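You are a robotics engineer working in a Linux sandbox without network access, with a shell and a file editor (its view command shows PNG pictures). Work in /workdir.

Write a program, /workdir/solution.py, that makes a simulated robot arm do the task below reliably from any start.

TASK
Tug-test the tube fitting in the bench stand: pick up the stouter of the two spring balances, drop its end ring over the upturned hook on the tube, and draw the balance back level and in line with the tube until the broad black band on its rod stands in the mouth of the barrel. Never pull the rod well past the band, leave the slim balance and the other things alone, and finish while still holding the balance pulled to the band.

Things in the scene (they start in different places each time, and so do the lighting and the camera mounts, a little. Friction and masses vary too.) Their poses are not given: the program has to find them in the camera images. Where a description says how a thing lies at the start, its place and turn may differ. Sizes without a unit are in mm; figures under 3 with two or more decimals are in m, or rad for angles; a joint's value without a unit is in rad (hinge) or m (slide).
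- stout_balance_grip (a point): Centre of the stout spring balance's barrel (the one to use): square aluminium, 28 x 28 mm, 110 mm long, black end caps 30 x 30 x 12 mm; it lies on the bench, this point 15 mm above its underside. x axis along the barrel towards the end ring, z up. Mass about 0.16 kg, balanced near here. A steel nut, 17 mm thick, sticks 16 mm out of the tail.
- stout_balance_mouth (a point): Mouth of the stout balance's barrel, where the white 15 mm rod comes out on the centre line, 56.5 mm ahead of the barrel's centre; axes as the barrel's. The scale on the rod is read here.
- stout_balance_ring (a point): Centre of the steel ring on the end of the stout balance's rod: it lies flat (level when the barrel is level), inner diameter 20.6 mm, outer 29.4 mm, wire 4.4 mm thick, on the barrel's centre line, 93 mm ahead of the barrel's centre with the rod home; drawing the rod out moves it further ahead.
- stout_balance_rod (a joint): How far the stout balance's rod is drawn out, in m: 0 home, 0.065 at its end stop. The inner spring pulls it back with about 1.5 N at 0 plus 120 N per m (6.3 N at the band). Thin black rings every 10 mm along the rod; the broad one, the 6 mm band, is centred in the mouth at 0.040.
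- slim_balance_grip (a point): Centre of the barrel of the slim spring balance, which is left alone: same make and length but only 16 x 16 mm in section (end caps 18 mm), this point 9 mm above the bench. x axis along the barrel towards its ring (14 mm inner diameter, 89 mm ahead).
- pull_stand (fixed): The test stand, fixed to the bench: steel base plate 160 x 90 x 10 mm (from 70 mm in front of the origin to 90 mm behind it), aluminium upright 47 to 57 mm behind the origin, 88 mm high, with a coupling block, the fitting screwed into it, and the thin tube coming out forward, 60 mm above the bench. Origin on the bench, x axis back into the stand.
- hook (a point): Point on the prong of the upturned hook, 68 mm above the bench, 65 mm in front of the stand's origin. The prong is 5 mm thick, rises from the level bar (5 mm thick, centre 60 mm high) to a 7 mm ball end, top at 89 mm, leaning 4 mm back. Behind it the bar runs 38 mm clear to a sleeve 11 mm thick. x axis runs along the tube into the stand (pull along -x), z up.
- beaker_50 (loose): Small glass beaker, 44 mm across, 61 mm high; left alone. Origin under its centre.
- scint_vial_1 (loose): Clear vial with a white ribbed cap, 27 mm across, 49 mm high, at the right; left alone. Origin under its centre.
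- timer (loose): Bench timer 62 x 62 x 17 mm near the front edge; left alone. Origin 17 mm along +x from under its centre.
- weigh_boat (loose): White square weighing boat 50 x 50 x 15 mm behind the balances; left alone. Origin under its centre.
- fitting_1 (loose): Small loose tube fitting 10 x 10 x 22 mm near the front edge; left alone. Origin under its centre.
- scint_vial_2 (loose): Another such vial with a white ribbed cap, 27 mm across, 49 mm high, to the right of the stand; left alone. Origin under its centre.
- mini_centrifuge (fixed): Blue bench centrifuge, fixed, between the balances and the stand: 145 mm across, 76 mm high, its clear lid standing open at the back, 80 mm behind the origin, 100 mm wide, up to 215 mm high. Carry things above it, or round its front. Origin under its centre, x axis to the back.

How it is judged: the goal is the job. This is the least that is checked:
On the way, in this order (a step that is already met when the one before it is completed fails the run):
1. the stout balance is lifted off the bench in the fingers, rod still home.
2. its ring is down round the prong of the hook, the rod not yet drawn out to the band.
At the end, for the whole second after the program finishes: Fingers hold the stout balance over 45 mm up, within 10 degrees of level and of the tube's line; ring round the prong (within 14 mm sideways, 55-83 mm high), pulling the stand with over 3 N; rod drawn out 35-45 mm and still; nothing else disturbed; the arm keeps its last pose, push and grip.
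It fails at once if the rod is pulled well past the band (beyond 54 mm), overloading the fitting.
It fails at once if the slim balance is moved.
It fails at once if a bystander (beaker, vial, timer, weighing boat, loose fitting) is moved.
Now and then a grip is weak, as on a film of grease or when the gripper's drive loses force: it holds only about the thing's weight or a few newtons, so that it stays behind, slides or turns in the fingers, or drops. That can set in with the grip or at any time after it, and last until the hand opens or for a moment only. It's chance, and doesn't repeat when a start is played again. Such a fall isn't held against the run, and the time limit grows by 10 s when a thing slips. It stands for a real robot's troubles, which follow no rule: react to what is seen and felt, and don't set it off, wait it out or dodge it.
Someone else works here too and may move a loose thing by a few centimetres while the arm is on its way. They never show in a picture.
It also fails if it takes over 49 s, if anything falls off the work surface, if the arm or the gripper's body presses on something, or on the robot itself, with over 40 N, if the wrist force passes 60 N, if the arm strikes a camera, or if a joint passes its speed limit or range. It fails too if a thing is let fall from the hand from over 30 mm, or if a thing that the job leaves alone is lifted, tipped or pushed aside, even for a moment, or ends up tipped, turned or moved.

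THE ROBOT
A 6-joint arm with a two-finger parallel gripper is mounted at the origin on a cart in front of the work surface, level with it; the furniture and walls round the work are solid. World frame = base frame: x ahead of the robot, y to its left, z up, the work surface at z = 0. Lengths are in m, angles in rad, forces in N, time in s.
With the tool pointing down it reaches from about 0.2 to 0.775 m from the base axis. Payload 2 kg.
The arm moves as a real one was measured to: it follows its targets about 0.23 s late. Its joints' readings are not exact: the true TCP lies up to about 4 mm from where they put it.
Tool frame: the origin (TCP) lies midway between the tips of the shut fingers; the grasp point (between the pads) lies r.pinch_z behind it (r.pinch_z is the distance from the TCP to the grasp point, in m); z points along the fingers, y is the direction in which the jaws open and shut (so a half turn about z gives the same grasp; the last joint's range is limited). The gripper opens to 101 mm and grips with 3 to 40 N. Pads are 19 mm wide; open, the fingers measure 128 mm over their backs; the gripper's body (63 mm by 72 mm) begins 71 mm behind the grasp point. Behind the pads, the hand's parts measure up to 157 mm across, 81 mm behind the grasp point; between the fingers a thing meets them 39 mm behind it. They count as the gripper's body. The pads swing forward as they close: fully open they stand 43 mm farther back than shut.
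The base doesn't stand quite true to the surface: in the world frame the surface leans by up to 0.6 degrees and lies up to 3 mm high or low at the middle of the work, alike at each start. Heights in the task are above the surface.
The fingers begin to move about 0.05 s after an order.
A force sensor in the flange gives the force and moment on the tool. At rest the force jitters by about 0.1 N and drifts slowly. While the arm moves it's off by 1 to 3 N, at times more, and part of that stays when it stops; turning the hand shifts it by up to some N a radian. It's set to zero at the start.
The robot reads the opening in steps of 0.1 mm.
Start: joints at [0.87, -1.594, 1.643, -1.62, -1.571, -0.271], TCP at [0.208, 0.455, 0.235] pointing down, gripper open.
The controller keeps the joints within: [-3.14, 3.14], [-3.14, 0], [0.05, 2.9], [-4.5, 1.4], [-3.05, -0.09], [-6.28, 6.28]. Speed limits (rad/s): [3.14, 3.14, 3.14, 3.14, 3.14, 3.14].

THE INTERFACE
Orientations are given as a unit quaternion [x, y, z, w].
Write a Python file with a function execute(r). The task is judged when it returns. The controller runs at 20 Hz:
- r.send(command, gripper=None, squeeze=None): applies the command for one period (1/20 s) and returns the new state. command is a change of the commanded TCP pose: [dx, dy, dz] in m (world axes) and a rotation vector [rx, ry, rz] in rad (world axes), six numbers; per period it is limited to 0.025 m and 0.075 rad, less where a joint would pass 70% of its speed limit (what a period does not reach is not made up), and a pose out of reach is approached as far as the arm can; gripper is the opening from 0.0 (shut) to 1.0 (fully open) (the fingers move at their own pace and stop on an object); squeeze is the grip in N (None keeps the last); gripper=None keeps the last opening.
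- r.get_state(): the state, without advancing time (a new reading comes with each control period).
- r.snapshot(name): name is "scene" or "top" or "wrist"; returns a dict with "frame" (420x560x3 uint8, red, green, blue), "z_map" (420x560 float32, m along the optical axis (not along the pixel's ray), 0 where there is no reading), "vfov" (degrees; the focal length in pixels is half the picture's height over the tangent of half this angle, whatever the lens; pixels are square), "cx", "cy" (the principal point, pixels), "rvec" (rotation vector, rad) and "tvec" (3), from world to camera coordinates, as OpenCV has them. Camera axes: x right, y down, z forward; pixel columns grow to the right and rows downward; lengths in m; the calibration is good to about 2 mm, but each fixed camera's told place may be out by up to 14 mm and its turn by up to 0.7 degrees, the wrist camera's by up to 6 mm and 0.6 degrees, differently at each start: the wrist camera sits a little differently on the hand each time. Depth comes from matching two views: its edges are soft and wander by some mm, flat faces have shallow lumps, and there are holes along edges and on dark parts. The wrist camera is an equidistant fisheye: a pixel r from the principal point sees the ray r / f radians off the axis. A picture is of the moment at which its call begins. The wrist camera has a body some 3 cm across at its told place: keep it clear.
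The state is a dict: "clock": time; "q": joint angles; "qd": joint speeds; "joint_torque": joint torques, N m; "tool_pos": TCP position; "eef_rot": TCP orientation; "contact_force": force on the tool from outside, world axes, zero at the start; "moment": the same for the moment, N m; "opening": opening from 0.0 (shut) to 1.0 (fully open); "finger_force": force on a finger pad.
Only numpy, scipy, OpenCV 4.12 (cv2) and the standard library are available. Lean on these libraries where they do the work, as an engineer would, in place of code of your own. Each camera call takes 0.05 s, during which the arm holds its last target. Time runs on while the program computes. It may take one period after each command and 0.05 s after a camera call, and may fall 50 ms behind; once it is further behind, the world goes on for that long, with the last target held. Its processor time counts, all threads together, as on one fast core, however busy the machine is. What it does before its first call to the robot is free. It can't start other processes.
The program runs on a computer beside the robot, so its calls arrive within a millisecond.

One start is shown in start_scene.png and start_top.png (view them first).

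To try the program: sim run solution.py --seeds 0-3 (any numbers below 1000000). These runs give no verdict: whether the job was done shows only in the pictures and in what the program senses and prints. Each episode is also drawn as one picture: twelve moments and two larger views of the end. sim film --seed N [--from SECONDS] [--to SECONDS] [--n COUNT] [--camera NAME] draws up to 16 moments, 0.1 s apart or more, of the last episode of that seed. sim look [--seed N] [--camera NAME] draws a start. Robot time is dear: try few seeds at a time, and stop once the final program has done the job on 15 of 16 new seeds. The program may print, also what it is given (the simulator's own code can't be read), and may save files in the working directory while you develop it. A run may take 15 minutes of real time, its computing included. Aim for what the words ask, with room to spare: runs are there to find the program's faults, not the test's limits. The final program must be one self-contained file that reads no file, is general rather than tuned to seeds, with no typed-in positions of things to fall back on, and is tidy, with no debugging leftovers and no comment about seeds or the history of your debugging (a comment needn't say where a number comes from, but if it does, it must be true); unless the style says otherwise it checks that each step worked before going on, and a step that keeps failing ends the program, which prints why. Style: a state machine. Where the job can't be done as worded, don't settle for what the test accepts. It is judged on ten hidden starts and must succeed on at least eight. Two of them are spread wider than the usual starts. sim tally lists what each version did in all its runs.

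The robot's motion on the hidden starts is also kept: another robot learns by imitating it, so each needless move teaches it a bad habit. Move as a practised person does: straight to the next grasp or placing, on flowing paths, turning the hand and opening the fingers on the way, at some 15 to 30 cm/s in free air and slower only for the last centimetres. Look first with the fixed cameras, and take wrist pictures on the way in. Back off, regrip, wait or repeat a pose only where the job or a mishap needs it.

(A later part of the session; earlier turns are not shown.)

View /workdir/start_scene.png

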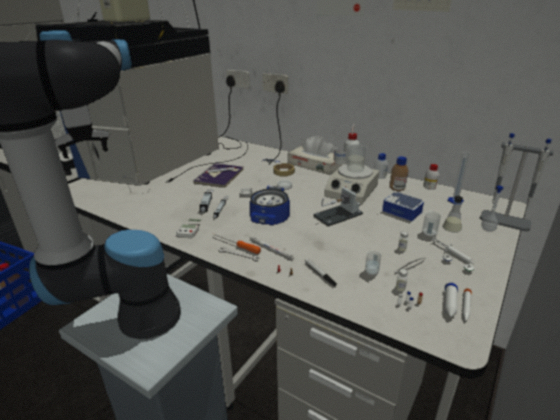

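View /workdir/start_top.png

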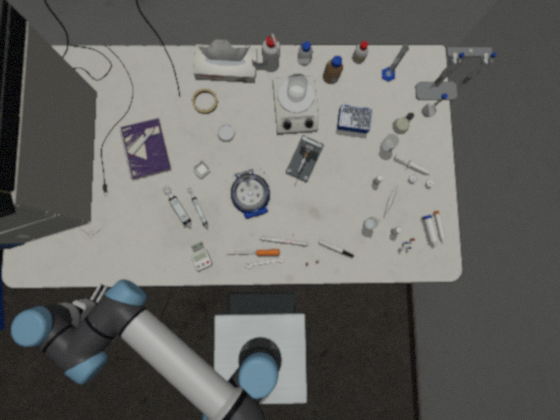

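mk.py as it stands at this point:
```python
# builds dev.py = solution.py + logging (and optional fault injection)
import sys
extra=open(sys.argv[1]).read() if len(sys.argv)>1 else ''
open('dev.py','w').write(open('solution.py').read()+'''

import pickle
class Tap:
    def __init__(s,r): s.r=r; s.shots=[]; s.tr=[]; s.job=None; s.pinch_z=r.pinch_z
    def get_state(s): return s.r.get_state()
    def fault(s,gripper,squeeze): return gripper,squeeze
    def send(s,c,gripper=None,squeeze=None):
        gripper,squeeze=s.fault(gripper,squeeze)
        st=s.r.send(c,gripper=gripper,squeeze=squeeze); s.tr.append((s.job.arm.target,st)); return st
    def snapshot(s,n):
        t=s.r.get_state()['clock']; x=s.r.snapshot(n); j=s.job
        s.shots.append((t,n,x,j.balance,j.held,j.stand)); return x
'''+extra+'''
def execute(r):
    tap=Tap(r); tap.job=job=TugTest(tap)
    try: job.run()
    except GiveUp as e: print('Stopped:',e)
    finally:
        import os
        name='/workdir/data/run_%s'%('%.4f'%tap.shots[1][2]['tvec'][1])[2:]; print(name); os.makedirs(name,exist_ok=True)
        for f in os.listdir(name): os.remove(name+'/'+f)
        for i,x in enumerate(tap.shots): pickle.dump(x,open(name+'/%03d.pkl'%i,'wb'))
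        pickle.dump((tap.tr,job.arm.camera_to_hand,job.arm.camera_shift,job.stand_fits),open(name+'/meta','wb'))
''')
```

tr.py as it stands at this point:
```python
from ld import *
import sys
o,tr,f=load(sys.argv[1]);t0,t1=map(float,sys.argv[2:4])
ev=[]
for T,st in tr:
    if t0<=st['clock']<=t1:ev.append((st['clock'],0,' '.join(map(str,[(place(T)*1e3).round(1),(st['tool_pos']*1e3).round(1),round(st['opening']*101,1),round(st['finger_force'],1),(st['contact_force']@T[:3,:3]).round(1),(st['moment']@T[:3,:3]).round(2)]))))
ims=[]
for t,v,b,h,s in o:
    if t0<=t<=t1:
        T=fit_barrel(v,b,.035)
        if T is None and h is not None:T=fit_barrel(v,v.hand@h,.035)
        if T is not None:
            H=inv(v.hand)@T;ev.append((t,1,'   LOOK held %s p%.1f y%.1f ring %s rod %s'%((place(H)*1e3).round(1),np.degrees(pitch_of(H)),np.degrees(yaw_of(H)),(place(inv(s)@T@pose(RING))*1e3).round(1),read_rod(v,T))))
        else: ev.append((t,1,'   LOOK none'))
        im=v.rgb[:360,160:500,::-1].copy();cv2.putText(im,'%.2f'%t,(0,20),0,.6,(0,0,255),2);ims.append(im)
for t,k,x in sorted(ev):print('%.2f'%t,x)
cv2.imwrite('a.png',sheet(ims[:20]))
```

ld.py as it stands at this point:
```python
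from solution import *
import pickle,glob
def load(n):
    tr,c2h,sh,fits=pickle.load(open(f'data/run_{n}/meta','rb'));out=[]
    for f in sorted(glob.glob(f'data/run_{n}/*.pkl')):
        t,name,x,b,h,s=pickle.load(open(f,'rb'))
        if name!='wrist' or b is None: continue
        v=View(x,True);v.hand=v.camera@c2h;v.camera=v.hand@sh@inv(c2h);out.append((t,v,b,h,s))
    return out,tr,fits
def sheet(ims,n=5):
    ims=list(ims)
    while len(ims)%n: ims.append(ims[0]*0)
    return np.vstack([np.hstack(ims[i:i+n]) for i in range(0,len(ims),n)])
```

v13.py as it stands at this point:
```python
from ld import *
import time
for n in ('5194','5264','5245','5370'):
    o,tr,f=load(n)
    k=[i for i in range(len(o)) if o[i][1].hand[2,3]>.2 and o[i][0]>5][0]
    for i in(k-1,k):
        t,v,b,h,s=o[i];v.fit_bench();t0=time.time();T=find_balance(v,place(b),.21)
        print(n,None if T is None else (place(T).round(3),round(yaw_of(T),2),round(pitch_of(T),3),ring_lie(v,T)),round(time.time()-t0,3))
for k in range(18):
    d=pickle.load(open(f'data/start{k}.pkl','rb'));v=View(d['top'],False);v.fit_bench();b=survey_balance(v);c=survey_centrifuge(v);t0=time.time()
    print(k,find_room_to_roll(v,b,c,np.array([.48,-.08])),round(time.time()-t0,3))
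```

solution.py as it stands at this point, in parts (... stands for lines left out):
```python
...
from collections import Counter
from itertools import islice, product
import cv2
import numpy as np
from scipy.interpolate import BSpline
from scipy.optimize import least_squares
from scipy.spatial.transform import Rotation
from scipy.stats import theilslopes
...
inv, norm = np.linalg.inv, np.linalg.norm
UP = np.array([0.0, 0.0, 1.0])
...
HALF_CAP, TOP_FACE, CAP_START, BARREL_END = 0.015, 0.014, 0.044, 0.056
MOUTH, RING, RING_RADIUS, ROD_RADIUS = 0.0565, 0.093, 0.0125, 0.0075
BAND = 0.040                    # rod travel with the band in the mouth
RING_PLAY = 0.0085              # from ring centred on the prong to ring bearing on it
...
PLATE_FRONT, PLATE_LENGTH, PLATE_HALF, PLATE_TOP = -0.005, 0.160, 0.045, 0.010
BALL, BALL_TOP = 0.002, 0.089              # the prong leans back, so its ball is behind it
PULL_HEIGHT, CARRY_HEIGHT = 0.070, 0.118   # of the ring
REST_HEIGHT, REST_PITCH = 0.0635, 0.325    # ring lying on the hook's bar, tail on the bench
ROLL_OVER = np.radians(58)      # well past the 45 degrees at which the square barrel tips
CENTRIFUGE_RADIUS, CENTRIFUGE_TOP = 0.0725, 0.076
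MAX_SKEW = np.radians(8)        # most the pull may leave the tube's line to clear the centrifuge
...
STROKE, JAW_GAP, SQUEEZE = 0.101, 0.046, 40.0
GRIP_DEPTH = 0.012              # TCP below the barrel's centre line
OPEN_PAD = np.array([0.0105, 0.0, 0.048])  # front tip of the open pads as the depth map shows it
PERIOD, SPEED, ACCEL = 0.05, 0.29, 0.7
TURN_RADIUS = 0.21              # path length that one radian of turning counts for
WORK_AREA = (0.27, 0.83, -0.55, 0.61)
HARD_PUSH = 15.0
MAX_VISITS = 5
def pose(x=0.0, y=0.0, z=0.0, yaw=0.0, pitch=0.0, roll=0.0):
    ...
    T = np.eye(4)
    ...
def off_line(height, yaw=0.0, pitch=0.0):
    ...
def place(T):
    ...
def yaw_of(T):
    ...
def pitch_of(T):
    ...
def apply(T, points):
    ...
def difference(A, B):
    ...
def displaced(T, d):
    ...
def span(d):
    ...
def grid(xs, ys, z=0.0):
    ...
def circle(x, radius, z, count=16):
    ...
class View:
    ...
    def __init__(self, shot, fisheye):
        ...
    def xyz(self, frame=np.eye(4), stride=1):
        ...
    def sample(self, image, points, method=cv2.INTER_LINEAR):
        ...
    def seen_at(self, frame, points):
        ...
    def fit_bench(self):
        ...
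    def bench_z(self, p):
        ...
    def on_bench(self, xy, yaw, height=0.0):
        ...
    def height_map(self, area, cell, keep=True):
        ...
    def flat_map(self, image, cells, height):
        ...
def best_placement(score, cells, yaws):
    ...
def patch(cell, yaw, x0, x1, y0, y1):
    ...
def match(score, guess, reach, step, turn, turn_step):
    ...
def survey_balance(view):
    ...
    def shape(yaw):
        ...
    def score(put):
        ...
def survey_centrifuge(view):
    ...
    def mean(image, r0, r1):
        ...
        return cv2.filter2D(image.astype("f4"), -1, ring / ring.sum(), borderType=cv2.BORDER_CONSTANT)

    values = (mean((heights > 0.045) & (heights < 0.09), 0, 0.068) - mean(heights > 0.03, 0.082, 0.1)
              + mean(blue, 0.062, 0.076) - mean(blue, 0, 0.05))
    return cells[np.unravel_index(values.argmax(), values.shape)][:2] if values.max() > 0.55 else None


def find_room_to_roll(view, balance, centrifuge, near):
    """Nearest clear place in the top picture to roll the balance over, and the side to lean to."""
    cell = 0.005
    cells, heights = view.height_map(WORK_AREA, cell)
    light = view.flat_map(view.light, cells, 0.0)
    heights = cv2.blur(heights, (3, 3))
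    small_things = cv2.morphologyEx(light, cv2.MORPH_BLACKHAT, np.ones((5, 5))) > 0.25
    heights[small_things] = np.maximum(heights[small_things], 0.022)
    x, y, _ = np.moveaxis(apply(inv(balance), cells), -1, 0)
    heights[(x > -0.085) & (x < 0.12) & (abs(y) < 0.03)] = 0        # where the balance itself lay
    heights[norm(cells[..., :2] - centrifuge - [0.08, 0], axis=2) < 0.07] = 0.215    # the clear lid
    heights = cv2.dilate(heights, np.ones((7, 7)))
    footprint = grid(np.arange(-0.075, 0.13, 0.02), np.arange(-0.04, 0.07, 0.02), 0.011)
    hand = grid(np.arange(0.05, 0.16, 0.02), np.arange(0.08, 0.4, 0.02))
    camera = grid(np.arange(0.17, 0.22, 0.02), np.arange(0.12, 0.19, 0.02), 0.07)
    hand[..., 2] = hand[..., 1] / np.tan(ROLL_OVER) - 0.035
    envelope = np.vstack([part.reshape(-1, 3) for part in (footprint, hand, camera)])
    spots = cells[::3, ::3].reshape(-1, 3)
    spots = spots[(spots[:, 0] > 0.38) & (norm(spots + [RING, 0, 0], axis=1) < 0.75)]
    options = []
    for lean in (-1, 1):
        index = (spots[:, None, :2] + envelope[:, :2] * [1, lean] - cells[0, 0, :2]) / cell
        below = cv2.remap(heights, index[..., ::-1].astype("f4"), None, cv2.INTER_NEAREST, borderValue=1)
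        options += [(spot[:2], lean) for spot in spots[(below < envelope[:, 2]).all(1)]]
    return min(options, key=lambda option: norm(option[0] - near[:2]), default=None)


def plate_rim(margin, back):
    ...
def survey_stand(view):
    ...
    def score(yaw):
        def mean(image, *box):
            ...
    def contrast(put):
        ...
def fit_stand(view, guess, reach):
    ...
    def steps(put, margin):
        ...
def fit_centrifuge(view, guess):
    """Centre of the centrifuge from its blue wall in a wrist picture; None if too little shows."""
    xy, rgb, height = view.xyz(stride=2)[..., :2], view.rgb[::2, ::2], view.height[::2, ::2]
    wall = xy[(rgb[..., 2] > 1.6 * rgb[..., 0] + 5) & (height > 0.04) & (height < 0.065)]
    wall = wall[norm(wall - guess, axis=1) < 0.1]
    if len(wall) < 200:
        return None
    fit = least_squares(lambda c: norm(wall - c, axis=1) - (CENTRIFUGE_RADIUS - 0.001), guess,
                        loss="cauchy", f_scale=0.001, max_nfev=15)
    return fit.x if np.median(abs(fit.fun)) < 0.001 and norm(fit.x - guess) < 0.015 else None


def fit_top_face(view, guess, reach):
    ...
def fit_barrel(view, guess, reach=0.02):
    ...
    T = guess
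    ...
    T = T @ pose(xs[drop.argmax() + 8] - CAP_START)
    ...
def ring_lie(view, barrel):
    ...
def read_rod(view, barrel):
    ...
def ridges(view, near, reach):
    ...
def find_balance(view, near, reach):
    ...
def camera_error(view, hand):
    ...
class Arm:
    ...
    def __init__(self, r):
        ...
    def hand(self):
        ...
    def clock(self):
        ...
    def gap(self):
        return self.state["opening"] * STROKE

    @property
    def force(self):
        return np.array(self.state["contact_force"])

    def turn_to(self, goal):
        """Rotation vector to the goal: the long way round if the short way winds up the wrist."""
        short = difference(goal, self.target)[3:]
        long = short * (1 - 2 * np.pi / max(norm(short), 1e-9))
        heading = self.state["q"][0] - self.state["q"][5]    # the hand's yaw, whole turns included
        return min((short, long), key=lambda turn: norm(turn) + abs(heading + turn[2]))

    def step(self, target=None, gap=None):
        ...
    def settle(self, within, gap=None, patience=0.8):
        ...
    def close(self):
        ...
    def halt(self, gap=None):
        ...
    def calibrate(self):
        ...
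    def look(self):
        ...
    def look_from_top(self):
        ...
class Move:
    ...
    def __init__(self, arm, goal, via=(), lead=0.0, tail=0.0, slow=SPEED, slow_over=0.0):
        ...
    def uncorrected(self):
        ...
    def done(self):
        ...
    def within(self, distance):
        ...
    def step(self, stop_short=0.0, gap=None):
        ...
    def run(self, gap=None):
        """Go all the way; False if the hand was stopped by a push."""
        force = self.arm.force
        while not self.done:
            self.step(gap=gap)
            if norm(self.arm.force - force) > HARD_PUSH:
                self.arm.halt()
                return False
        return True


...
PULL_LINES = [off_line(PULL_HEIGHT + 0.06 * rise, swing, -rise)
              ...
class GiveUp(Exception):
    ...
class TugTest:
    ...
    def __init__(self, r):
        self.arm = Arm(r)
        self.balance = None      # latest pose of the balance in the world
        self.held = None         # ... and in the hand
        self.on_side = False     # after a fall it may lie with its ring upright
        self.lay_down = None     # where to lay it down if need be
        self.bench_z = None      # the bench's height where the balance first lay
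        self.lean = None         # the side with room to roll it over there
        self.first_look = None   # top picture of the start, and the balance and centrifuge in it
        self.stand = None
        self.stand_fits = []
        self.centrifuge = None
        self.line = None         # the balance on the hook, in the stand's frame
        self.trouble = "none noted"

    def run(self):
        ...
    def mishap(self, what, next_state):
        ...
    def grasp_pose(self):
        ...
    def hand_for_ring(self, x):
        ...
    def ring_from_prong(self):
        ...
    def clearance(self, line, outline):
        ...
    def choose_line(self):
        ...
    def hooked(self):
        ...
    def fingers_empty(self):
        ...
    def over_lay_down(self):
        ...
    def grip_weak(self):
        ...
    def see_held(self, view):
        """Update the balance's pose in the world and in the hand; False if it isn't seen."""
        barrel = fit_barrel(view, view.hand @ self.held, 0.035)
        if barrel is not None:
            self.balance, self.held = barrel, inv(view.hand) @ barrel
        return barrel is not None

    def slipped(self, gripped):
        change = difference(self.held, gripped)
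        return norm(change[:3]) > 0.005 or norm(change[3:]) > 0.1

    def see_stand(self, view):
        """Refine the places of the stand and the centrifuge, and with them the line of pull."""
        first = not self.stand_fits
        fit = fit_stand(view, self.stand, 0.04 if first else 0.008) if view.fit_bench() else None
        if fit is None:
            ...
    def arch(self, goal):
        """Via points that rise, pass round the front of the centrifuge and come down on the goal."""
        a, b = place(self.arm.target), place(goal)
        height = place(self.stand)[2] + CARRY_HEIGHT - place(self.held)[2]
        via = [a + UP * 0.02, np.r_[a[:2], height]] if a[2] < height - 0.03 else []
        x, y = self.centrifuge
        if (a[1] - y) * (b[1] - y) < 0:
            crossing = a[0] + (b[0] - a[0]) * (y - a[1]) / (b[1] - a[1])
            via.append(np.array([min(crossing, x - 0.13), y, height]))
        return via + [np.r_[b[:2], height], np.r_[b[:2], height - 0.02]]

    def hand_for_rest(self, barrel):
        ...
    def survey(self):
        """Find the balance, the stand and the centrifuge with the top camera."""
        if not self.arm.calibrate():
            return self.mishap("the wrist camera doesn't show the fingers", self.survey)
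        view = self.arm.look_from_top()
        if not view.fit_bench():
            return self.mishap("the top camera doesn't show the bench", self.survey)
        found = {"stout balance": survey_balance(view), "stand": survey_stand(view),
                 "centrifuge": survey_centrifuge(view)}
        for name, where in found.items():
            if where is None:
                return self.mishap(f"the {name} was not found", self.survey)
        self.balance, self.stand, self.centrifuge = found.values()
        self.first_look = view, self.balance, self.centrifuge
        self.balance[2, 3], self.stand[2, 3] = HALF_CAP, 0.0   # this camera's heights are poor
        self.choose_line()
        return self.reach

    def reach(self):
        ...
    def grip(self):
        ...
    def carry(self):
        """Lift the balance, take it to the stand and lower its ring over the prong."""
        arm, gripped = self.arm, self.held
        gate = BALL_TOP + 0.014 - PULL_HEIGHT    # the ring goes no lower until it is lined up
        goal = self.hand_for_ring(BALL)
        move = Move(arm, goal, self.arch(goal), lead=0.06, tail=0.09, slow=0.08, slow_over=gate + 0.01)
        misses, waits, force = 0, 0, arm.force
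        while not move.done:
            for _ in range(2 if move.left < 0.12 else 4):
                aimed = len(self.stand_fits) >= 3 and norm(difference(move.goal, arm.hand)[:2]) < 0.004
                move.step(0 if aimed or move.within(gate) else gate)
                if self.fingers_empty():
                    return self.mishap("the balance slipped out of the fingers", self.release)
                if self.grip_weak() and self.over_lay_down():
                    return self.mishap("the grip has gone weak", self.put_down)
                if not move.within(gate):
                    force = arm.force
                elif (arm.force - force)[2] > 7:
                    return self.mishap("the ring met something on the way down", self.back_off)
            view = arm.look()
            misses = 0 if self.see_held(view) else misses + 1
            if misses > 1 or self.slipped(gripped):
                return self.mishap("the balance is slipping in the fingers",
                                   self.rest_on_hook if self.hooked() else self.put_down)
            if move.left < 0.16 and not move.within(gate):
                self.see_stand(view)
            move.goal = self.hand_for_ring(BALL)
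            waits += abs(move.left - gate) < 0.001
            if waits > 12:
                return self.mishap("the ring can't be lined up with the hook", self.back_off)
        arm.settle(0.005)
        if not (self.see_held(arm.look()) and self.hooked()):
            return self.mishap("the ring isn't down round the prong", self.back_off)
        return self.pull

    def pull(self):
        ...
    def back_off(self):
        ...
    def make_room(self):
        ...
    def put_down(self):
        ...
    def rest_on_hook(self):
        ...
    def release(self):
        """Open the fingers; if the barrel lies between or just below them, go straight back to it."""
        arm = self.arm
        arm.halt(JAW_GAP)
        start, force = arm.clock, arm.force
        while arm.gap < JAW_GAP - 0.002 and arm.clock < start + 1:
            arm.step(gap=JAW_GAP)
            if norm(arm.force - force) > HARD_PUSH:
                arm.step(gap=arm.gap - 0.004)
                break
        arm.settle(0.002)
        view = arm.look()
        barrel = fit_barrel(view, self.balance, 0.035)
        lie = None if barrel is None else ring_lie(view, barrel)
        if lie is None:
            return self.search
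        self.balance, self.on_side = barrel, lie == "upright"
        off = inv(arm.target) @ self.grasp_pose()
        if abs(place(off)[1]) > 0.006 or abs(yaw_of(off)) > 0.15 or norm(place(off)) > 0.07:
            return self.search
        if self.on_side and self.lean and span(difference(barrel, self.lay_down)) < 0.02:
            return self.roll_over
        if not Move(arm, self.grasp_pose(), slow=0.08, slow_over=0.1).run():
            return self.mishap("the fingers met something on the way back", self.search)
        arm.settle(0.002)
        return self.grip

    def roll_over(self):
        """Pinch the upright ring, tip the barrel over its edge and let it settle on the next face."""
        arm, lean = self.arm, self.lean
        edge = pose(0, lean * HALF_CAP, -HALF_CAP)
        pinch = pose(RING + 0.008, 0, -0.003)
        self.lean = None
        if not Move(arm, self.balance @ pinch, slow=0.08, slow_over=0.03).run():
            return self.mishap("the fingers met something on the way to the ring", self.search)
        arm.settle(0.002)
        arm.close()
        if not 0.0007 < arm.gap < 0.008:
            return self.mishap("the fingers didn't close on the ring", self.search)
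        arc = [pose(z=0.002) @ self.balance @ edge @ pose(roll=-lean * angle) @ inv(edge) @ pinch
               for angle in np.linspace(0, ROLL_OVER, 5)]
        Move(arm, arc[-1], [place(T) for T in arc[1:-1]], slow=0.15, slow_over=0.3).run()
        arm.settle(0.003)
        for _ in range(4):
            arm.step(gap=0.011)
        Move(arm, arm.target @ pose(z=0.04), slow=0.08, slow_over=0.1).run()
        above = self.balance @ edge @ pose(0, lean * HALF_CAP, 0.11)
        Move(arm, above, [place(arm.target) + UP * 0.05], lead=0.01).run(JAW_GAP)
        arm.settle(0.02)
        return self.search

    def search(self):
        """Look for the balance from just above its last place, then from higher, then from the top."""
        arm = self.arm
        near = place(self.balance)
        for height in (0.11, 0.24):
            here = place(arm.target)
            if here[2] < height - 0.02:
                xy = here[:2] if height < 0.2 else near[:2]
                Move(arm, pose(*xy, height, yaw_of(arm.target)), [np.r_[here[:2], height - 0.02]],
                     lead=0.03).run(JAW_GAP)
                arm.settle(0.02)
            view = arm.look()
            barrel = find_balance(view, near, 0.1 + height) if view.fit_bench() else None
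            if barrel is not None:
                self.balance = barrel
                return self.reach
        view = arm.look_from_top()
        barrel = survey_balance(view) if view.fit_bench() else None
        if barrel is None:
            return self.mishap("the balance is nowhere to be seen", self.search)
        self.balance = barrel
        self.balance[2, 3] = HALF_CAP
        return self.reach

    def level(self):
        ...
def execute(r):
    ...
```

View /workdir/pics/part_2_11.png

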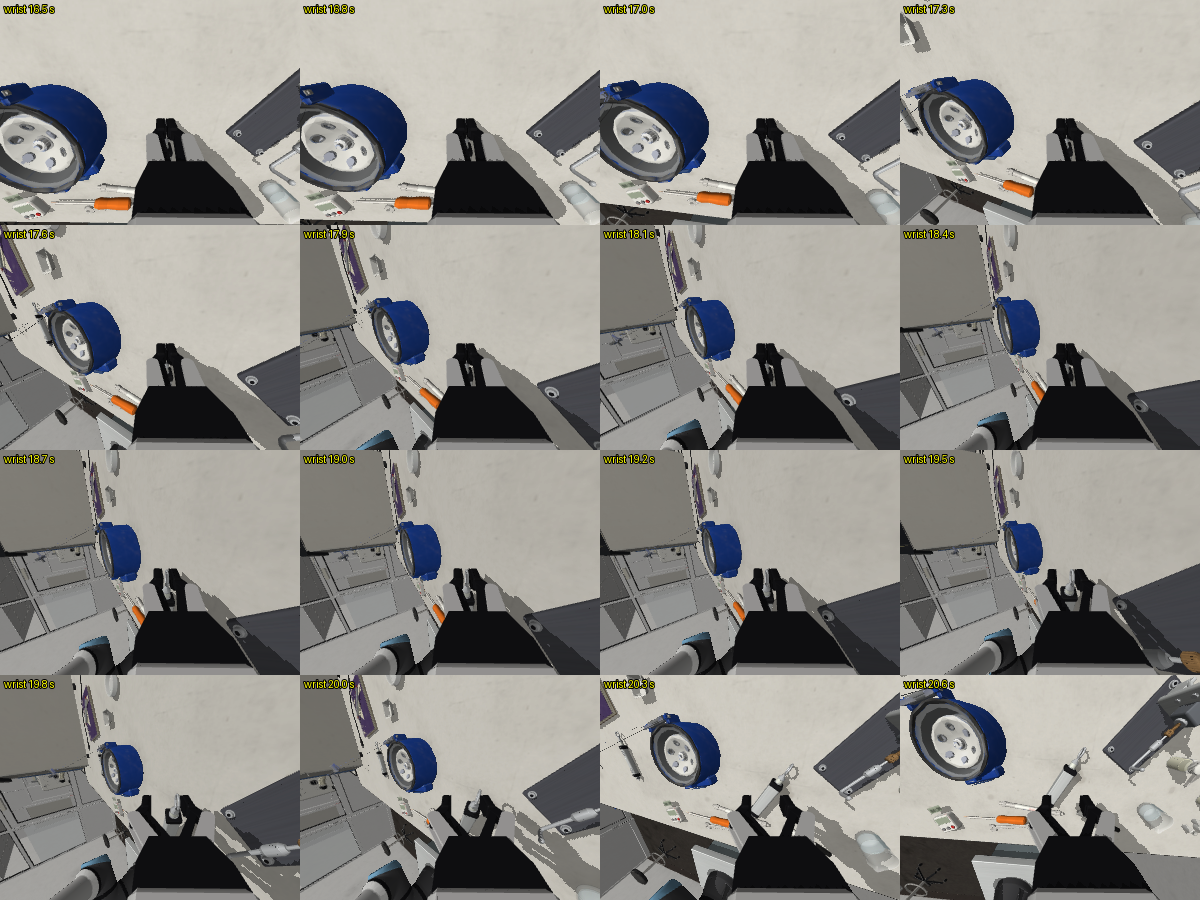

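```bash
cd /workdir; python3 - <<'E'
s=open('solution.py').read()
def rep(a,b):
    global s
    assert s.count(a)==1,a
    s=s.replace(a,b)
a=s.index("        for _ in range(4):\n            arm.step(gap=0.011)");b=s.index("        arm.settle(0.02)\n        return self.search")
s=s[:a]+'''        # Coming upright as the jaws open lets the ring slide off the lower pad.
        self.balance = self.balance @ pose(0, 2 * lean * HALF_CAP)
        move = Move(arm, self.balance @ pose(RING + 0.008, lean * 0.002, 0.002), slow=0.17, slow_over=0.3)
        while not move.done:
            tilt = np.arcsin(abs(arm.hand[2, 1]))
            move.step(gap=np.interp(tilt, [0, ROLL_OVER], [0.06, 0.011]))
        Move(arm, self.balance @ pose(z=0.1), [place(arm.target) + UP * 0.08]).run(0.06)
'''+s[b:]
rep("def find_room_to_roll(view, balance, centrifuge, near):","def find_room_to_roll(view, balance, stand, centrifuge, near):")
rep("    heights[norm(cells[..., :2] - centrifuge","    x, y, _ = np.moveaxis(apply(inv(stand), cells), -1, 0)\n    heights[(x > -0.015) & (x < PLATE_LENGTH) & (abs(y) < 0.025)] = BALL_TOP    # the thin hook and tube\n    heights[norm(cells[..., :2] - centrifuge")
rep("view, self.balance, self.centrifuge","view, *found.values()")
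rep("and the balance and centrifuge in it","and the things found in it")
open('solution.py','w').write(s)
E
sed -i 's/find_room_to_roll(v,b,c/find_room_to_roll(v,b,survey_stand(v),c/' v13.py; python3 v13.py | tail -18 | tr '\n' ' '; python3 mk.py f_drop.py; sim run dev.py --seeds 11,12
```

```text
5194 (array([ 0.488, -0.056,  0.015]), np.float64(-1.17), np.float64(-0.013), 'upright') 0.026 5194 (array([ 0.489, -0.056,  0.016]), np.float64(-1.18), np.float64(-0.011), 'upright') 0.022 seed 11: ran (19.44 s, 0.19 s of it while the program computed)
  peaks (forces smoothed over 0.04 s; joint_speed as a share of its limit): {'wrist_N': 11.64, 'joint_speed': 0.39}
  printed:
     0.00 s  survey
     0.00 s  reach
     4.69 s  grip
     5.14 s  carry
     6.89 s    the balance is slipping in the fingers
     6.89 s  put_down
    INJECT 8.6917 [0.61449478 0.21500625 0.08600771]
     9.39 s    the balance slipped out of the fingers
     9.39 s  release
    10.69 s  grip
    10.99 s  carry
    16.14 s  pull
    Holding: rod out 39.7 mm, pull 6.5 N, 0.1 degrees off the tube's line
    /workdir/data/run_5264
seed 12: stopped at 11.75 s: the force at the wrist passed 60 N (11.75 s, 0.19 s of it while the program computed)
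  peaks (forces smoothed over 0.04 s; joint_speed as a share of its limit): {'wrist_N': 65.98, 'joint_speed': 0.24}
  printed:
     0.00 s  survey
     0.00 s  reach
     2.89 s  grip
     3.34 s  carry
    INJECT 6.6417 [ 0.48482472 -0.10341989  0.10512462]
     6.79 s    the balance is slipping in the fingers
     6.79 s  put_down
     7.34 s    the balance slipped out of the fingers
     7.34 s  release
     7.84 s  search
     7.84 s  reach
     9.14 s    the fingers met something on the way down
     9.14 s  search
     9.34 s  reach
    10.14 s    the fingers met something on the way down
    10.14 s  search
    10.29 s  reach
    10.99 s    the fingers met something on the way down
    10.99 s  search
    11.14 s  reach
    /workdir/data/run_5245
seed 11 drawn, picture: /workdir/pics/film_45_11.png
seed 12 drawn, picture: /workdir/pics/film_45_12.png
2 run
Traceback (most recent call last):
  File "/workdir/v13.py", line 5, in <module>
    k=[i for i in range(len(o)) if o[i][1].hand[2,3]>.2 and o[i][0]>5][0]
      ~~~~~~~~~~~~~~~~~~~~~~~~~~~~~~~~~~~~~~~~~~~~~~~~~~~~~~~~~~~~~~~~^^^
IndexError: list index out of range
```

```bash
cd /workdir; python3 tr.py 5264 5.9 10.7 | cut -c1-120 | awk 'NR%4==0 || /LOOK/';  python3 tr.py 5245 7.7 10.2 | cut -c1-120 | awk 'NR%2==0 || /LOOK/'; python3 - <<'E'
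from ld import *
o,tr,f=load('5245')
for t,v,b,h,s in o:
    if 7.9<t<9.2:
        v.fit_bench();c=fit_centrifuge(v,np.array([.58,.03]));print(t,c,None if c is None else apply(inv(b),np.r_[c,0]))
E
```

View /workdir/a.png

```text
6.14 [560.  157.4 106.3] [591.6 189.   96.2] 26.9 36.0 [-3.2  0.4 -1.1] [-0.11  0.08  0.  ]
6.14    LOOK held [-0.7 -1.8  9.9] p-3.5 y1.9 ring [-242.4  337.7   98. ] rod None
6.34 [536.6 134.  108.1] [566.7 163.4 104.7] 26.9 36.0 [-1.6  0.5 -2.6] [-0.13  0.04 -0.02]
6.39    LOOK held [-0.6 -1.9  9.9] p-3.5 y1.7 ring [-235.4  292.5  107.1] rod None
6.54 [514.4 111.2 108.3] [541.3 137.7 107.8] 26.9 36.0 [-3.2 -1.  -1.6] [-0.16 -0.05 -0.  ]
6.64    LOOK held [-0.6 -2.  10. ] p-3.4 y1.9 ring [-226.2  250.8  108.5] rod None
6.74 [494.5  87.1 108.3] [517.2 112.5 108.5] 26.9 36.0 [-3.6  0.2 -0.4] [-0.25 -0.21 -0.  ]
6.89    LOOK held [-0.5 -2.2 10. ] p-3.3 y1.9 ring [-214.3  213.5  109. ] rod None
7.09    LOOK held [-0.5 -2.2 10.1] p-3.4 y1.8 ring [-203.3  189.4  109.4] rod None
7.29    LOOK held [-0.5 -2.4 10. ] p-3.5 y2.0 ring [-200.5  189.8  109.1] rod None
7.49    LOOK held [-0.6 -2.  10. ] p-3.4 y1.5 ring [-201.9  205.9  109.2] rod None
7.69    LOOK held [-0.5 -2.4  9.7] p-3.4 y1.9 ring [-206.3  231.6  108.9] rod None
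7.89    LOOK held [-0.6 -2.1  9.8] p-3.2 y2.1 ring [-213.   260.5  109. ] rod None
8.09    LOOK held [-0.4 -2.1  9.9] p-3.5 y1.8 ring [-222.   290.2  108.1] rod None
8.29    LOOK held [-0.7 -1.5 10. ] p-3.7 y1.7 ring [-230.6  322.5  107.1] rod None
8.49    LOOK held [-0.8 -1.4  9.9] p-3.5 y1.6 ring [-238.1  355.4  104.7] rod None
8.69    LOOK held [-0.6 -1.4 10. ] p-3.4 y1.7 ring [-244.5  372.9   88.9] rod None
8.89    LOOK held [ -1.   -1.2 -26. ] p-3.3 y0.7 ring [-249.   378.7   30.8] rod None
9.09    LOOK held [ -9.8  -1.  -28.4] p-0.2 y0.5 ring [-247.8  387.9   16.1] rod None
9.29    LOOK held [ -9.9  -1.1 -25.1] p-0.2 y0.8 ring [-247.6  387.9   16.3] rod None
9.54 [616.2 217.6  43.6] [615.1 216.7  44.4] 17.0 0.0 [-2.2 -1.4 -0. ] [ 0.   -0.05 -0.01]
9.74 [616.2 217.6  43.6] [615.8 217.3  43.8] 42.6 0.0 [-2.7 -1.5  0.4] [-0.01 -0.03 -0.02]
9.79    LOOK held [-11.5  -0.1 -26.2] p-0.1 y-0.5 ring [-248.7  388.1   16.5] rod None
9.94 [617.3 218.6  38.6] [616.1 217.5  43.6] 46.0 0.0 [-2.2 -1.7  0.9] [ 0.   -0.04 -0.02]
10.14 [621.  221.6  23.3] [617.7 218.8  37.6] 46.0 0.0 [-2.9 -1.1  1.1] [ 0.01 -0.06 -0.  ]
10.34 [624.6 224.6   8.1] [620.8 221.4  24.5] 46.0 0.0 [-2.1 -1.2  0. ] [ 0.01 -0.05  0.01]
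10.54 [625.1 225.1   5.7] [623.7 223.9  11.5] 46.0 0.0 [-2.8 -0.4 -0.7] [ 0.   -0.03 -0.  ]
7.79 [ 488.4 -121.4  100. ] [ 488.  -119.8  100.2] 46.0 0.0 [-0.3  2.1  0.4] [-0.09 -0.05  0.04]
7.84    LOOK none
7.89    LOOK none
7.99 [ 489.5 -120.1   99.9] [ 488.3 -121.1  100.1] 46.0 0.0 [-0.3  1.4  0.4] [-0.07 -0.02  0.04]
8.09 [ 495.  -113.5   99. ] [ 488.8 -120.8  100. ] 46.0 0.0 [-0.8  1.1  0.2] [-0.13 -0.02  0.02]
8.09    LOOK held [ 11.7  70.5 -84.6] p-0.1 y4.4 ring [ -9.2 103.7  16.3] rod None
8.19 [ 499.4 -108.3   98.1] [ 490.9 -118.5   99.7] 46.0 0.0 [-0.5  1.8 -0.3] [-0.07  0.    0.03]
8.29 [511.2 -94.2  94.9] [ 494.4 -114.4   99. ] 46.0 0.0 [ 0.2 -0.1  0.1] [-0.15 -0.01  0.04]
8.29    LOOK held [ 10.6  62.7 -83.7] p-0.0 y3.8 ring [ -9.1 103.9  16.4] rod None
8.39 [518.6 -85.4  91.8] [ 500.8 -106.9   97.6] 46.0 0.0 [1.1 1.1 0. ] [-0.03 -0.02  0.02]
8.49 [531.9 -69.5  80.6] [508.5 -98.   95.3] 46.0 0.0 [-0.2  1.6  0.1] [-0.15 -0.    0.04]
8.49    LOOK held [  7.4  41.8 -80. ] p-0.3 y2.5 ring [ -9.5 104.6  15.8] rod None
8.59 [535.1 -65.5  71.3] [518.4 -86.4  90.2] 46.0 0.0 [-0.   0.5 -1. ] [ 0.02 -0.03  0.03]
8.69 [535.2 -65.   52.7] [526.5 -76.8  82.7] 46.0 0.0 [-0.5  1.9  0.9] [ 0.05 -0.03  0.02]
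8.69    LOOK held [  2.1  14.9 -67.4] p-0.1 y1.9 ring [ -9.9 106.6  16. ] rod None
8.79 [535.2 -64.8  48.4] [531.3 -70.6  70.6] 46.0 0.0 [0.4 2.2 0.2] [ 0.02 -0.04  0.03]
8.89 [535.2 -64.6  45.3] [533.5 -67.4  60.1] 46.0 0.0 [0.1 0.8 0.4] [-0.03 -0.04  0.03]
8.89    LOOK held [  0.4   3.8 -45.1] p0.5 y0.2 ring [ -9.7 105.4  16.4] rod None
8.99 [535.3 -64.5  43. ] [534.4 -66.1  52.7] 46.0 2.3 [-0.6 -3.1  5.2] [-1.32  0.13  0.03]
9.09 [535.4 -64.3  33. ] [535.1 -66.2  48.4] 46.0 4.9 [-1.  -8.5 11. ] [-2.72  0.38  0.04]
9.19 [535.1 -66.2  50.1] [535.6 -66.5  44.1] 46.0 8.8 [ -2.2 -12.1  20.3] [-3.26  0.58  0.05]
9.29 [535.1 -66.2  58.9] [535.1 -66.5  45.3] 45.8 2.8 [ 2.7 -4.4 -4.2] [-2.07 -0.79 -0.1 ]
9.34    LOOK held [ -0.4   2.4 -32. ] p0.2 y0.1 ring [ -9.8 106.1  16.2] rod None
9.49 [535.2 -66.2  50.5] [535.  -66.6  48.7] 46.0 1.9 [-1.7 -2.3  3.8] [-1.1   0.45  0.07]
9.54    LOOK held [ -1.    2.5 -33.3] p-0.2 y0.1 ring [ -9.9 106.1  15.8] rod None
9.69 [535.3 -65.1  71.5] [534.8 -66.4  51.9] 46.0 1.5 [ 0.3 -1.7 -4.1] [-1.11 -0.08  0.01]
9.74    LOOK held [ -0.5   2.5 -39.6] p-0.1 y0.1 ring [-10.  106.2  15.9] rod None
9.89 [535.3 -64.   52.8] [534.9 -65.7  64.4] 45.8 3.2 [ 0.  -5.4 -5.5] [-2.37  0.02 -0.  ]
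9.94    LOOK held [ -0.6   1.9 -49. ] p0.0 y0.4 ring [-10.  106.8  16.2] rod None
10.09 [535.7 -65.9  57.7] [535.8 -66.1  54.8] 45.8 7.1 [ -0.3 -13.1  14.8] [-4.04  0.2   0.02]
10.19 [535.7 -66.   60.3] [535.6 -66.4  51.8] 45.8 5.2 [ 3.5 -9.   1.5] [-3.3  -1.03 -0.11]
8.0917 [0.58373997 0.02770227] [ 0.00188464  0.1053558  -0.01571626]
8.2917 [0.58373752 0.02778406] [ 0.00247964  0.10544993 -0.01562865]
8.4917 [0.58310632 0.0281004 ] [ 0.00112647  0.10496786 -0.01554753]
8.6917 [0.58327427 0.02815598] [ 0.00197317  0.1045942  -0.01541807]
8.8917 [0.58360007 0.02831904] [ 0.00429544  0.10457253 -0.01528746]
```

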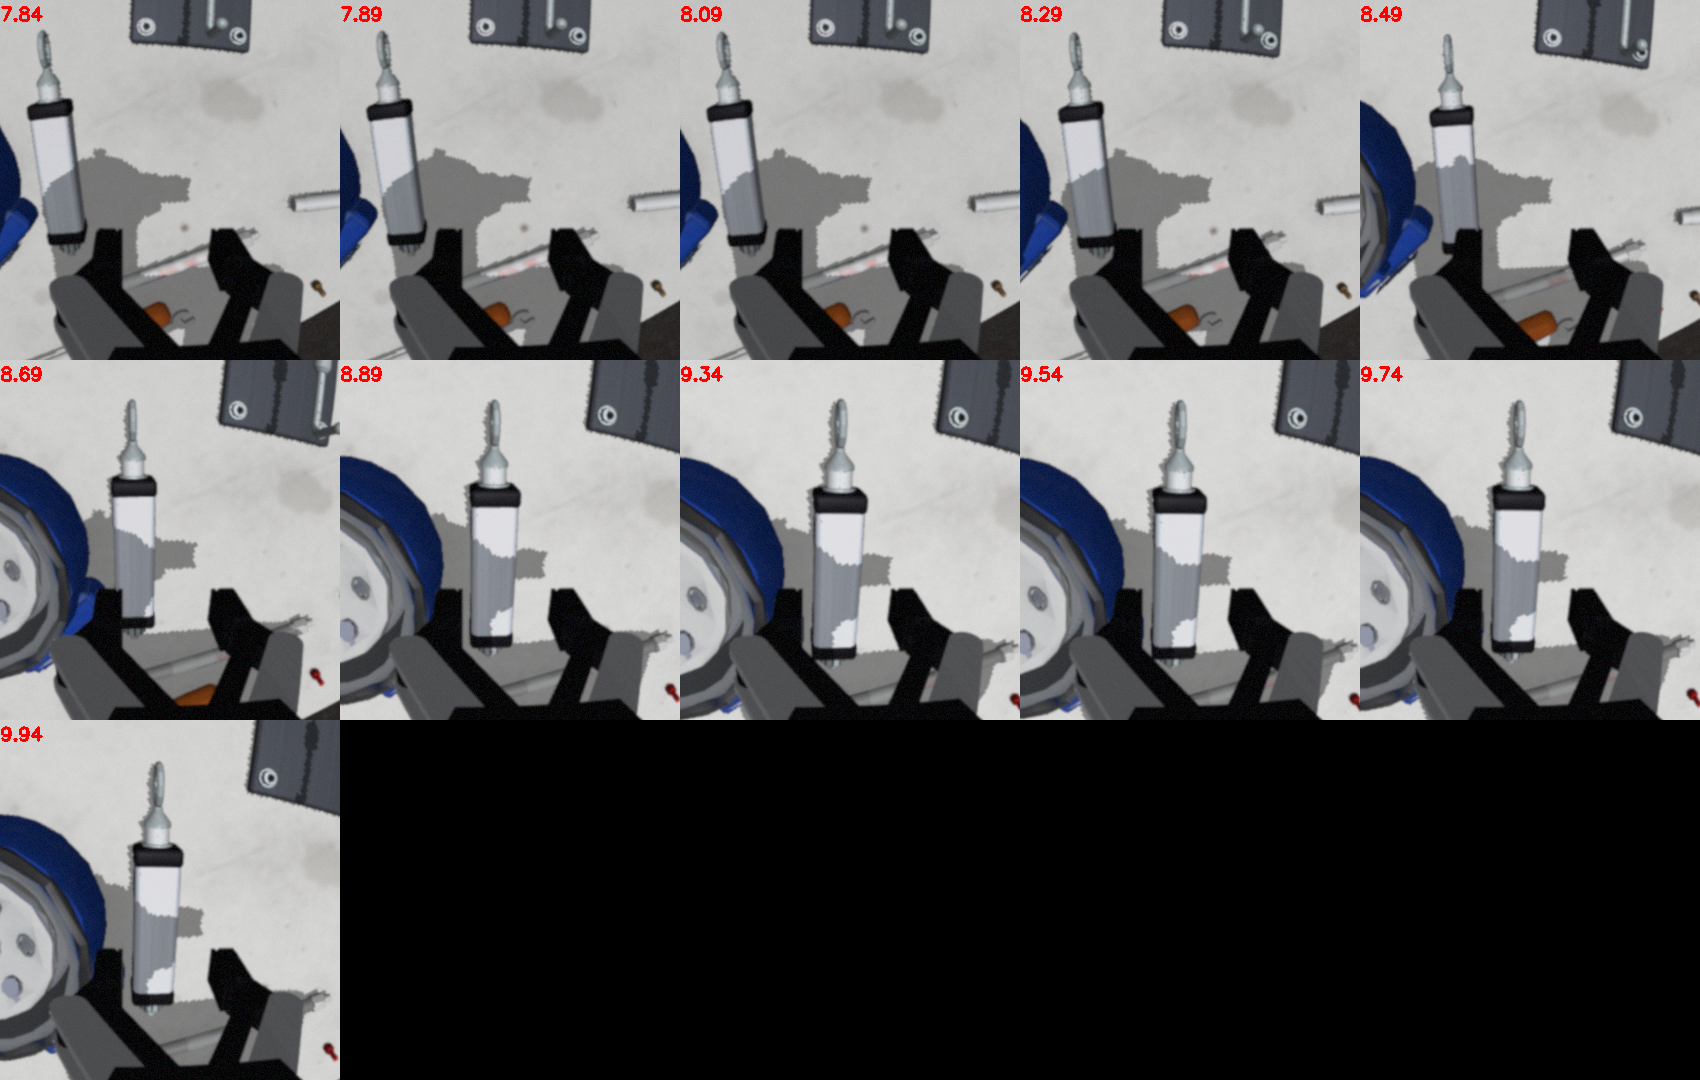

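```bash
cd /workdir; python3 tr.py 5264 5.0 6.2 | cut -c1-120 ; python3 - <<'E'
s=open('solution.py').read()
def rep(a,b):
    global s
    assert s.count(a)==1,a
    s=s.replace(a,b)
rep("            if norm(self.arm.force - force) > HARD_PUSH:\n                self.arm.halt()","            if self.arm.pushed(force):\n                self.arm.halt()")
rep("            if norm(arm.force - force) > HARD_PUSH:","            if arm.pushed(force):")
rep("    def turn_to(self",'''    def pushed(self, before):
        """Has a hard push come on since the force read as given?"""
        return norm(self.force - before) > HARD_PUSH and norm(self.force) > norm(before)

    def turn_to(self''')
rep("norm(fit.x - guess) < 0.015","norm(fit.x - guess) < 0.035")
rep("""            if barrel is not None:
                self.balance = barrel
                return self.reach
""","""            if barrel is not None:
                centre = fit_centrifuge(view, self.centrifuge)
                fingers = apply(barrel, grid([-0.01, 0.01], [-0.044, 0.044]))[..., :2]
                if centre is not None and norm(fingers - centre, axis=2).min() < CENTRIFUGE_RADIUS:
                    raise GiveUp("the balance lies too near the centrifuge for the fingers")
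                self.balance = barrel
                return self.reach
""")
rep("""    def slipped(self, gripped):
        change = difference(self.held, gripped)
        return norm(change[:3]) > 0.005 or norm(change[3:]) > 0.1
""","""    def slipped(self, gripped, shift=0.005, turn=0.1):
        change = difference(self.held, gripped)
        return norm(change[:3]) > shift or norm(change[3:]) > turn
""")
rep("""            if misses > 1 or self.slipped(gripped):
""","""            # Once under way, a small slip is made up for by the hand's pose.
            limits = (0.005, 0.1) if self.over_lay_down() else (0.009, 0.25)
            if misses > 1 or self.slipped(gripped, *limits):
""")
rep("min(crossing, x - 0.13)","min(crossing, x - 0.15)")
open('solution.py','w').write(s)
E
python3 mk.py f_drop.py; sim run dev.py --seeds 10,11,15,16
```

```text
5.04 [618.8 218.1   5.5] [618.8 218.1   6.3] 28.3 1.1 [-1.6  1.6  2.2] [ 0.89 -0.09 -0.02]
5.09 [618.8 218.1   5.5] [619.1 218.1   6.5] 26.9 38.0 [-0.3 -2.2  6.2] [-0.2  -0.58 -0.  ]
5.14 [618.8 218.1   5.5] [619.1 218.2   6.5] 26.9 38.5 [ 1.1 -2.7 10.5] [-0.46 -1.1   0.  ]
5.14    LOOK held [-0.2 -1.4 10.8] p0.2 y1.7 ring [-250.2  379.3   16.1] rod None
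5.24 [618.8 218.1   7.2] [619.1 218.2   6.4] 26.9 38.0 [-2.  -1.2  5. ] [-0.07 -0.14 -0.02]
5.29 [618.8 218.1  10.7] [619.1 218.2   6.3] 26.9 38.3 [-2.7 -1.3  4.1] [ 0.02  0.02 -0.03]
5.34 [618.8 218.1  16. ] [618.9 218.1   6.4] 26.9 37.5 [-2.3 -1.5 -1.3] [ 0.01 -0.02 -0.01]
5.39 [618.8 218.1  23. ] [618.6 218.1   7.3] 26.9 37.2 [-2.4 -2.  -1.6] [ 0.   -0.03  0.  ]
5.39    LOOK held [-0.2 -1.1 10.9] p-0.4 y1.8 ring [-250.2  378.9   16.2] rod None
5.49 [618.8 218.1  31.7] [618.6 218.1  12.7] 26.9 36.0 [-2.8 -1.  -2. ] [ 0.01 -0.01  0.  ]
5.54 [618.9 218.1  42.2] [618.7 218.1  16.1] 26.9 36.0 [-3.  -1.8 -1.4] [ 0.02 -0.02  0.  ]
5.59 [618.9 218.   54.5] [618.6 218.1  20.4] 26.9 36.0 [-1.2 -1.3 -2.5] [ 0.01 -0.04 -0.  ]
5.64 [618.9 217.9  68.3] [618.6 218.1  26.3] 26.9 36.0 [-2.4 -2.2 -3.4] [ 0.   -0.03 -0.01]
5.64    LOOK held [-0.7 -1.3  9.8] p-3.4 y1.7 ring [-250.2  379.7   29.3] rod None
5.74 [615.6 214.3  80.6] [619.1 218.1  42.7] 26.9 36.0 [-0.5 -0.1 -1.2] [-0.01  0.01 -0.01]
5.79 [608.8 207.2  89.3] [619.1 217.8  50.9] 26.9 36.0 [-1.8 -0.7 -2.4] [ 0.01  0.09 -0.02]
5.84 [600.9 199.   95. ] [618.1 216.6  59.3] 26.9 36.0 [-3.  -0.8 -1.3] [ 0.    0.16 -0.02]
5.89 [592.6 190.5  99. ] [615.7 214.1  67.7] 26.9 36.0 [-3.9 -0.3 -1.1] [-0.02  0.17 -0.01]
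5.89    LOOK held [-0.7 -1.1 10. ] p-3.6 y1.5 ring [-248.1  374.1   70.1] rod None
5.99 [584.4 182.1 101.7] [607.3 205.2  82.7] 26.9 36.0 [-2.2 -1.  -1.5] [-0.07 -0.09 -0.01]
6.04 [576.2 173.7 103.8] [602.8 200.5  88.2] 26.9 36.0 [-1.4 -0.8 -2.1] [-0.08  0.07 -0.  ]
6.09 [568.  165.5 105.2] [597.6 195.1  92.6] 26.9 36.0 [-2.8 -1.   0.2] [-0.09  0.07 -0.  ]
6.14 [560.  157.4 106.3] [591.6 189.   96.2] 26.9 36.0 [-3.2  0.4 -1.1] [-0.11  0.08  0.  ]
6.14    LOOK held [-0.7 -1.8  9.9] p-3.5 y1.9 ring [-242.4  337.7   98. ] rod None
seed 10: ran (30.66 s, 0.21 s of it while the program computed)
  peaks (forces smoothed over 0.04 s; joint_speed as a share of its limit): {'wrist_N': 16.15, 'joint_speed': 0.36}
  printed:
     0.00 s  survey
     0.00 s  reach
     3.11 s  grip
     3.46 s  carry
    INJECT 6.1083 [ 0.45097423 -0.00677742  0.10712084]
     6.71 s    the balance is slipping in the fingers
     6.71 s  put_down
     6.81 s    the balance slipped out of the fingers
     6.81 s  release
     7.26 s  search
     7.26 s  reach
     9.06 s  grip
     9.56 s    the balance lies on its side
     9.56 s  make_room
     9.56 s  put_down
    14.16 s  release
    14.36 s  roll_over
    20.46 s  search
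    20.46 s  reach
    21.81 s  grip
    22.21 s  carry
    27.36 s  pull
    Holding: rod out 39.5 mm, pull 6.1 N, 0.5 degrees off the tube's line
    /workdir/data/run_5194
seed 11: ran (17.0 s, 0.2 s of it while the program computed)
  peaks (forces smoothed over 0.04 s; joint_speed as a share of its limit): {'wrist_N': 16.83, 'joint_speed': 0.4}
  printed:
     0.00 s  survey
     0.00 s  reach
     4.70 s  grip
     5.15 s  carry
    INJECT 8.65 [ 0.44655737 -0.188224    0.10552858]
     9.00 s    the balance is slipping in the fingers
     9.00 s  put_down
     9.35 s    the balance slipped out of the fingers
     9.35 s  release
     9.75 s  search
     9.75 s  reach
    10.95 s  grip
    11.45 s  carry
    13.70 s  pull
    Holding: rod out 39.7 mm, pull 6.8 N, 0.2 degrees off the tube's line
    /workdir/data/run_5264
seed 15: ran (30.41 s, 0.21 s of it while the program computed)
  peaks (forces smoothed over 0.04 s; joint_speed as a share of its limit): {'wrist_N': 38.79, 'joint_speed': 0.36}
  printed:
     0.00 s  survey
     0.00 s  reach
     3.86 s  grip
     4.26 s  carry
    INJECT 5.6583 [0.44734688 0.15857844 0.1066543 ]
     6.26 s    the balance is slipping in the fingers
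     6.26 s  put_down
     6.36 s    the balance slipped out of the fingers
     6.36 s  release
     6.86 s  search
     6.86 s  reach
     9.01 s  grip
     9.41 s    the balance lies on its side
     9.41 s  make_room
     9.41 s  put_down
    12.71 s  release
    13.71 s  grip
    14.01 s    the balance lies on its side
    14.01 s  make_room
    14.01 s  put_down
    14.96 s  release
    15.16 s  roll_over
    21.26 s  search
    21.26 s  reach
    22.61 s  grip
    22.96 s  carry
    27.11 s  pull
    Holding: rod out 39.9 mm, pull 6.7 N, 0.2 degrees off the tube's line
    /workdir/data/run_5227
seed 16: ran (29.15 s, 0.2 s of it while the program computed)
  peaks (forces smoothed over 0.04 s; joint_speed as a share of its limit): {'wrist_N': 19.76, 'joint_speed': 0.33}; upsets: ['stout_balance was moved 20 mm at 1.0 s']
  printed:
     0.00 s  survey
     0.00 s  reach
     2.80 s  grip
     3.15 s  carry
    INJECT 6.0 [ 0.43081251 -0.01816907  0.10705244]
     6.35 s    the balance is slipping in the fingers
     6.35 s  put_down
     6.70 s    the balance slipped out of the fingers
     6.70 s  release
     7.10 s  search
     7.10 s  reach
     9.10 s  grip
     9.45 s    the balance lies on its side
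     9.45 s  make_room
     9.45 s  put_down
    13.60 s  release
    13.80 s  roll_over
    19.90 s  search
    19.90 s  reach
    21.25 s  grip
    21.60 s  carry
    25.80 s  pull
    Holding: rod out 39.1 mm, pull 6.9 N, 0.3 degrees off the tube's line
    /workdir/data/run_5088
seed 10 drawn, picture: /workdir/pics/film_49_10.png
seed 11 drawn, picture: /workdir/pics/film_49_11.png
seed 15 drawn, picture: /workdir/pics/film_49_15.png
seed 16 drawn, picture: /workdir/pics/film_49_16.png
4 run
```

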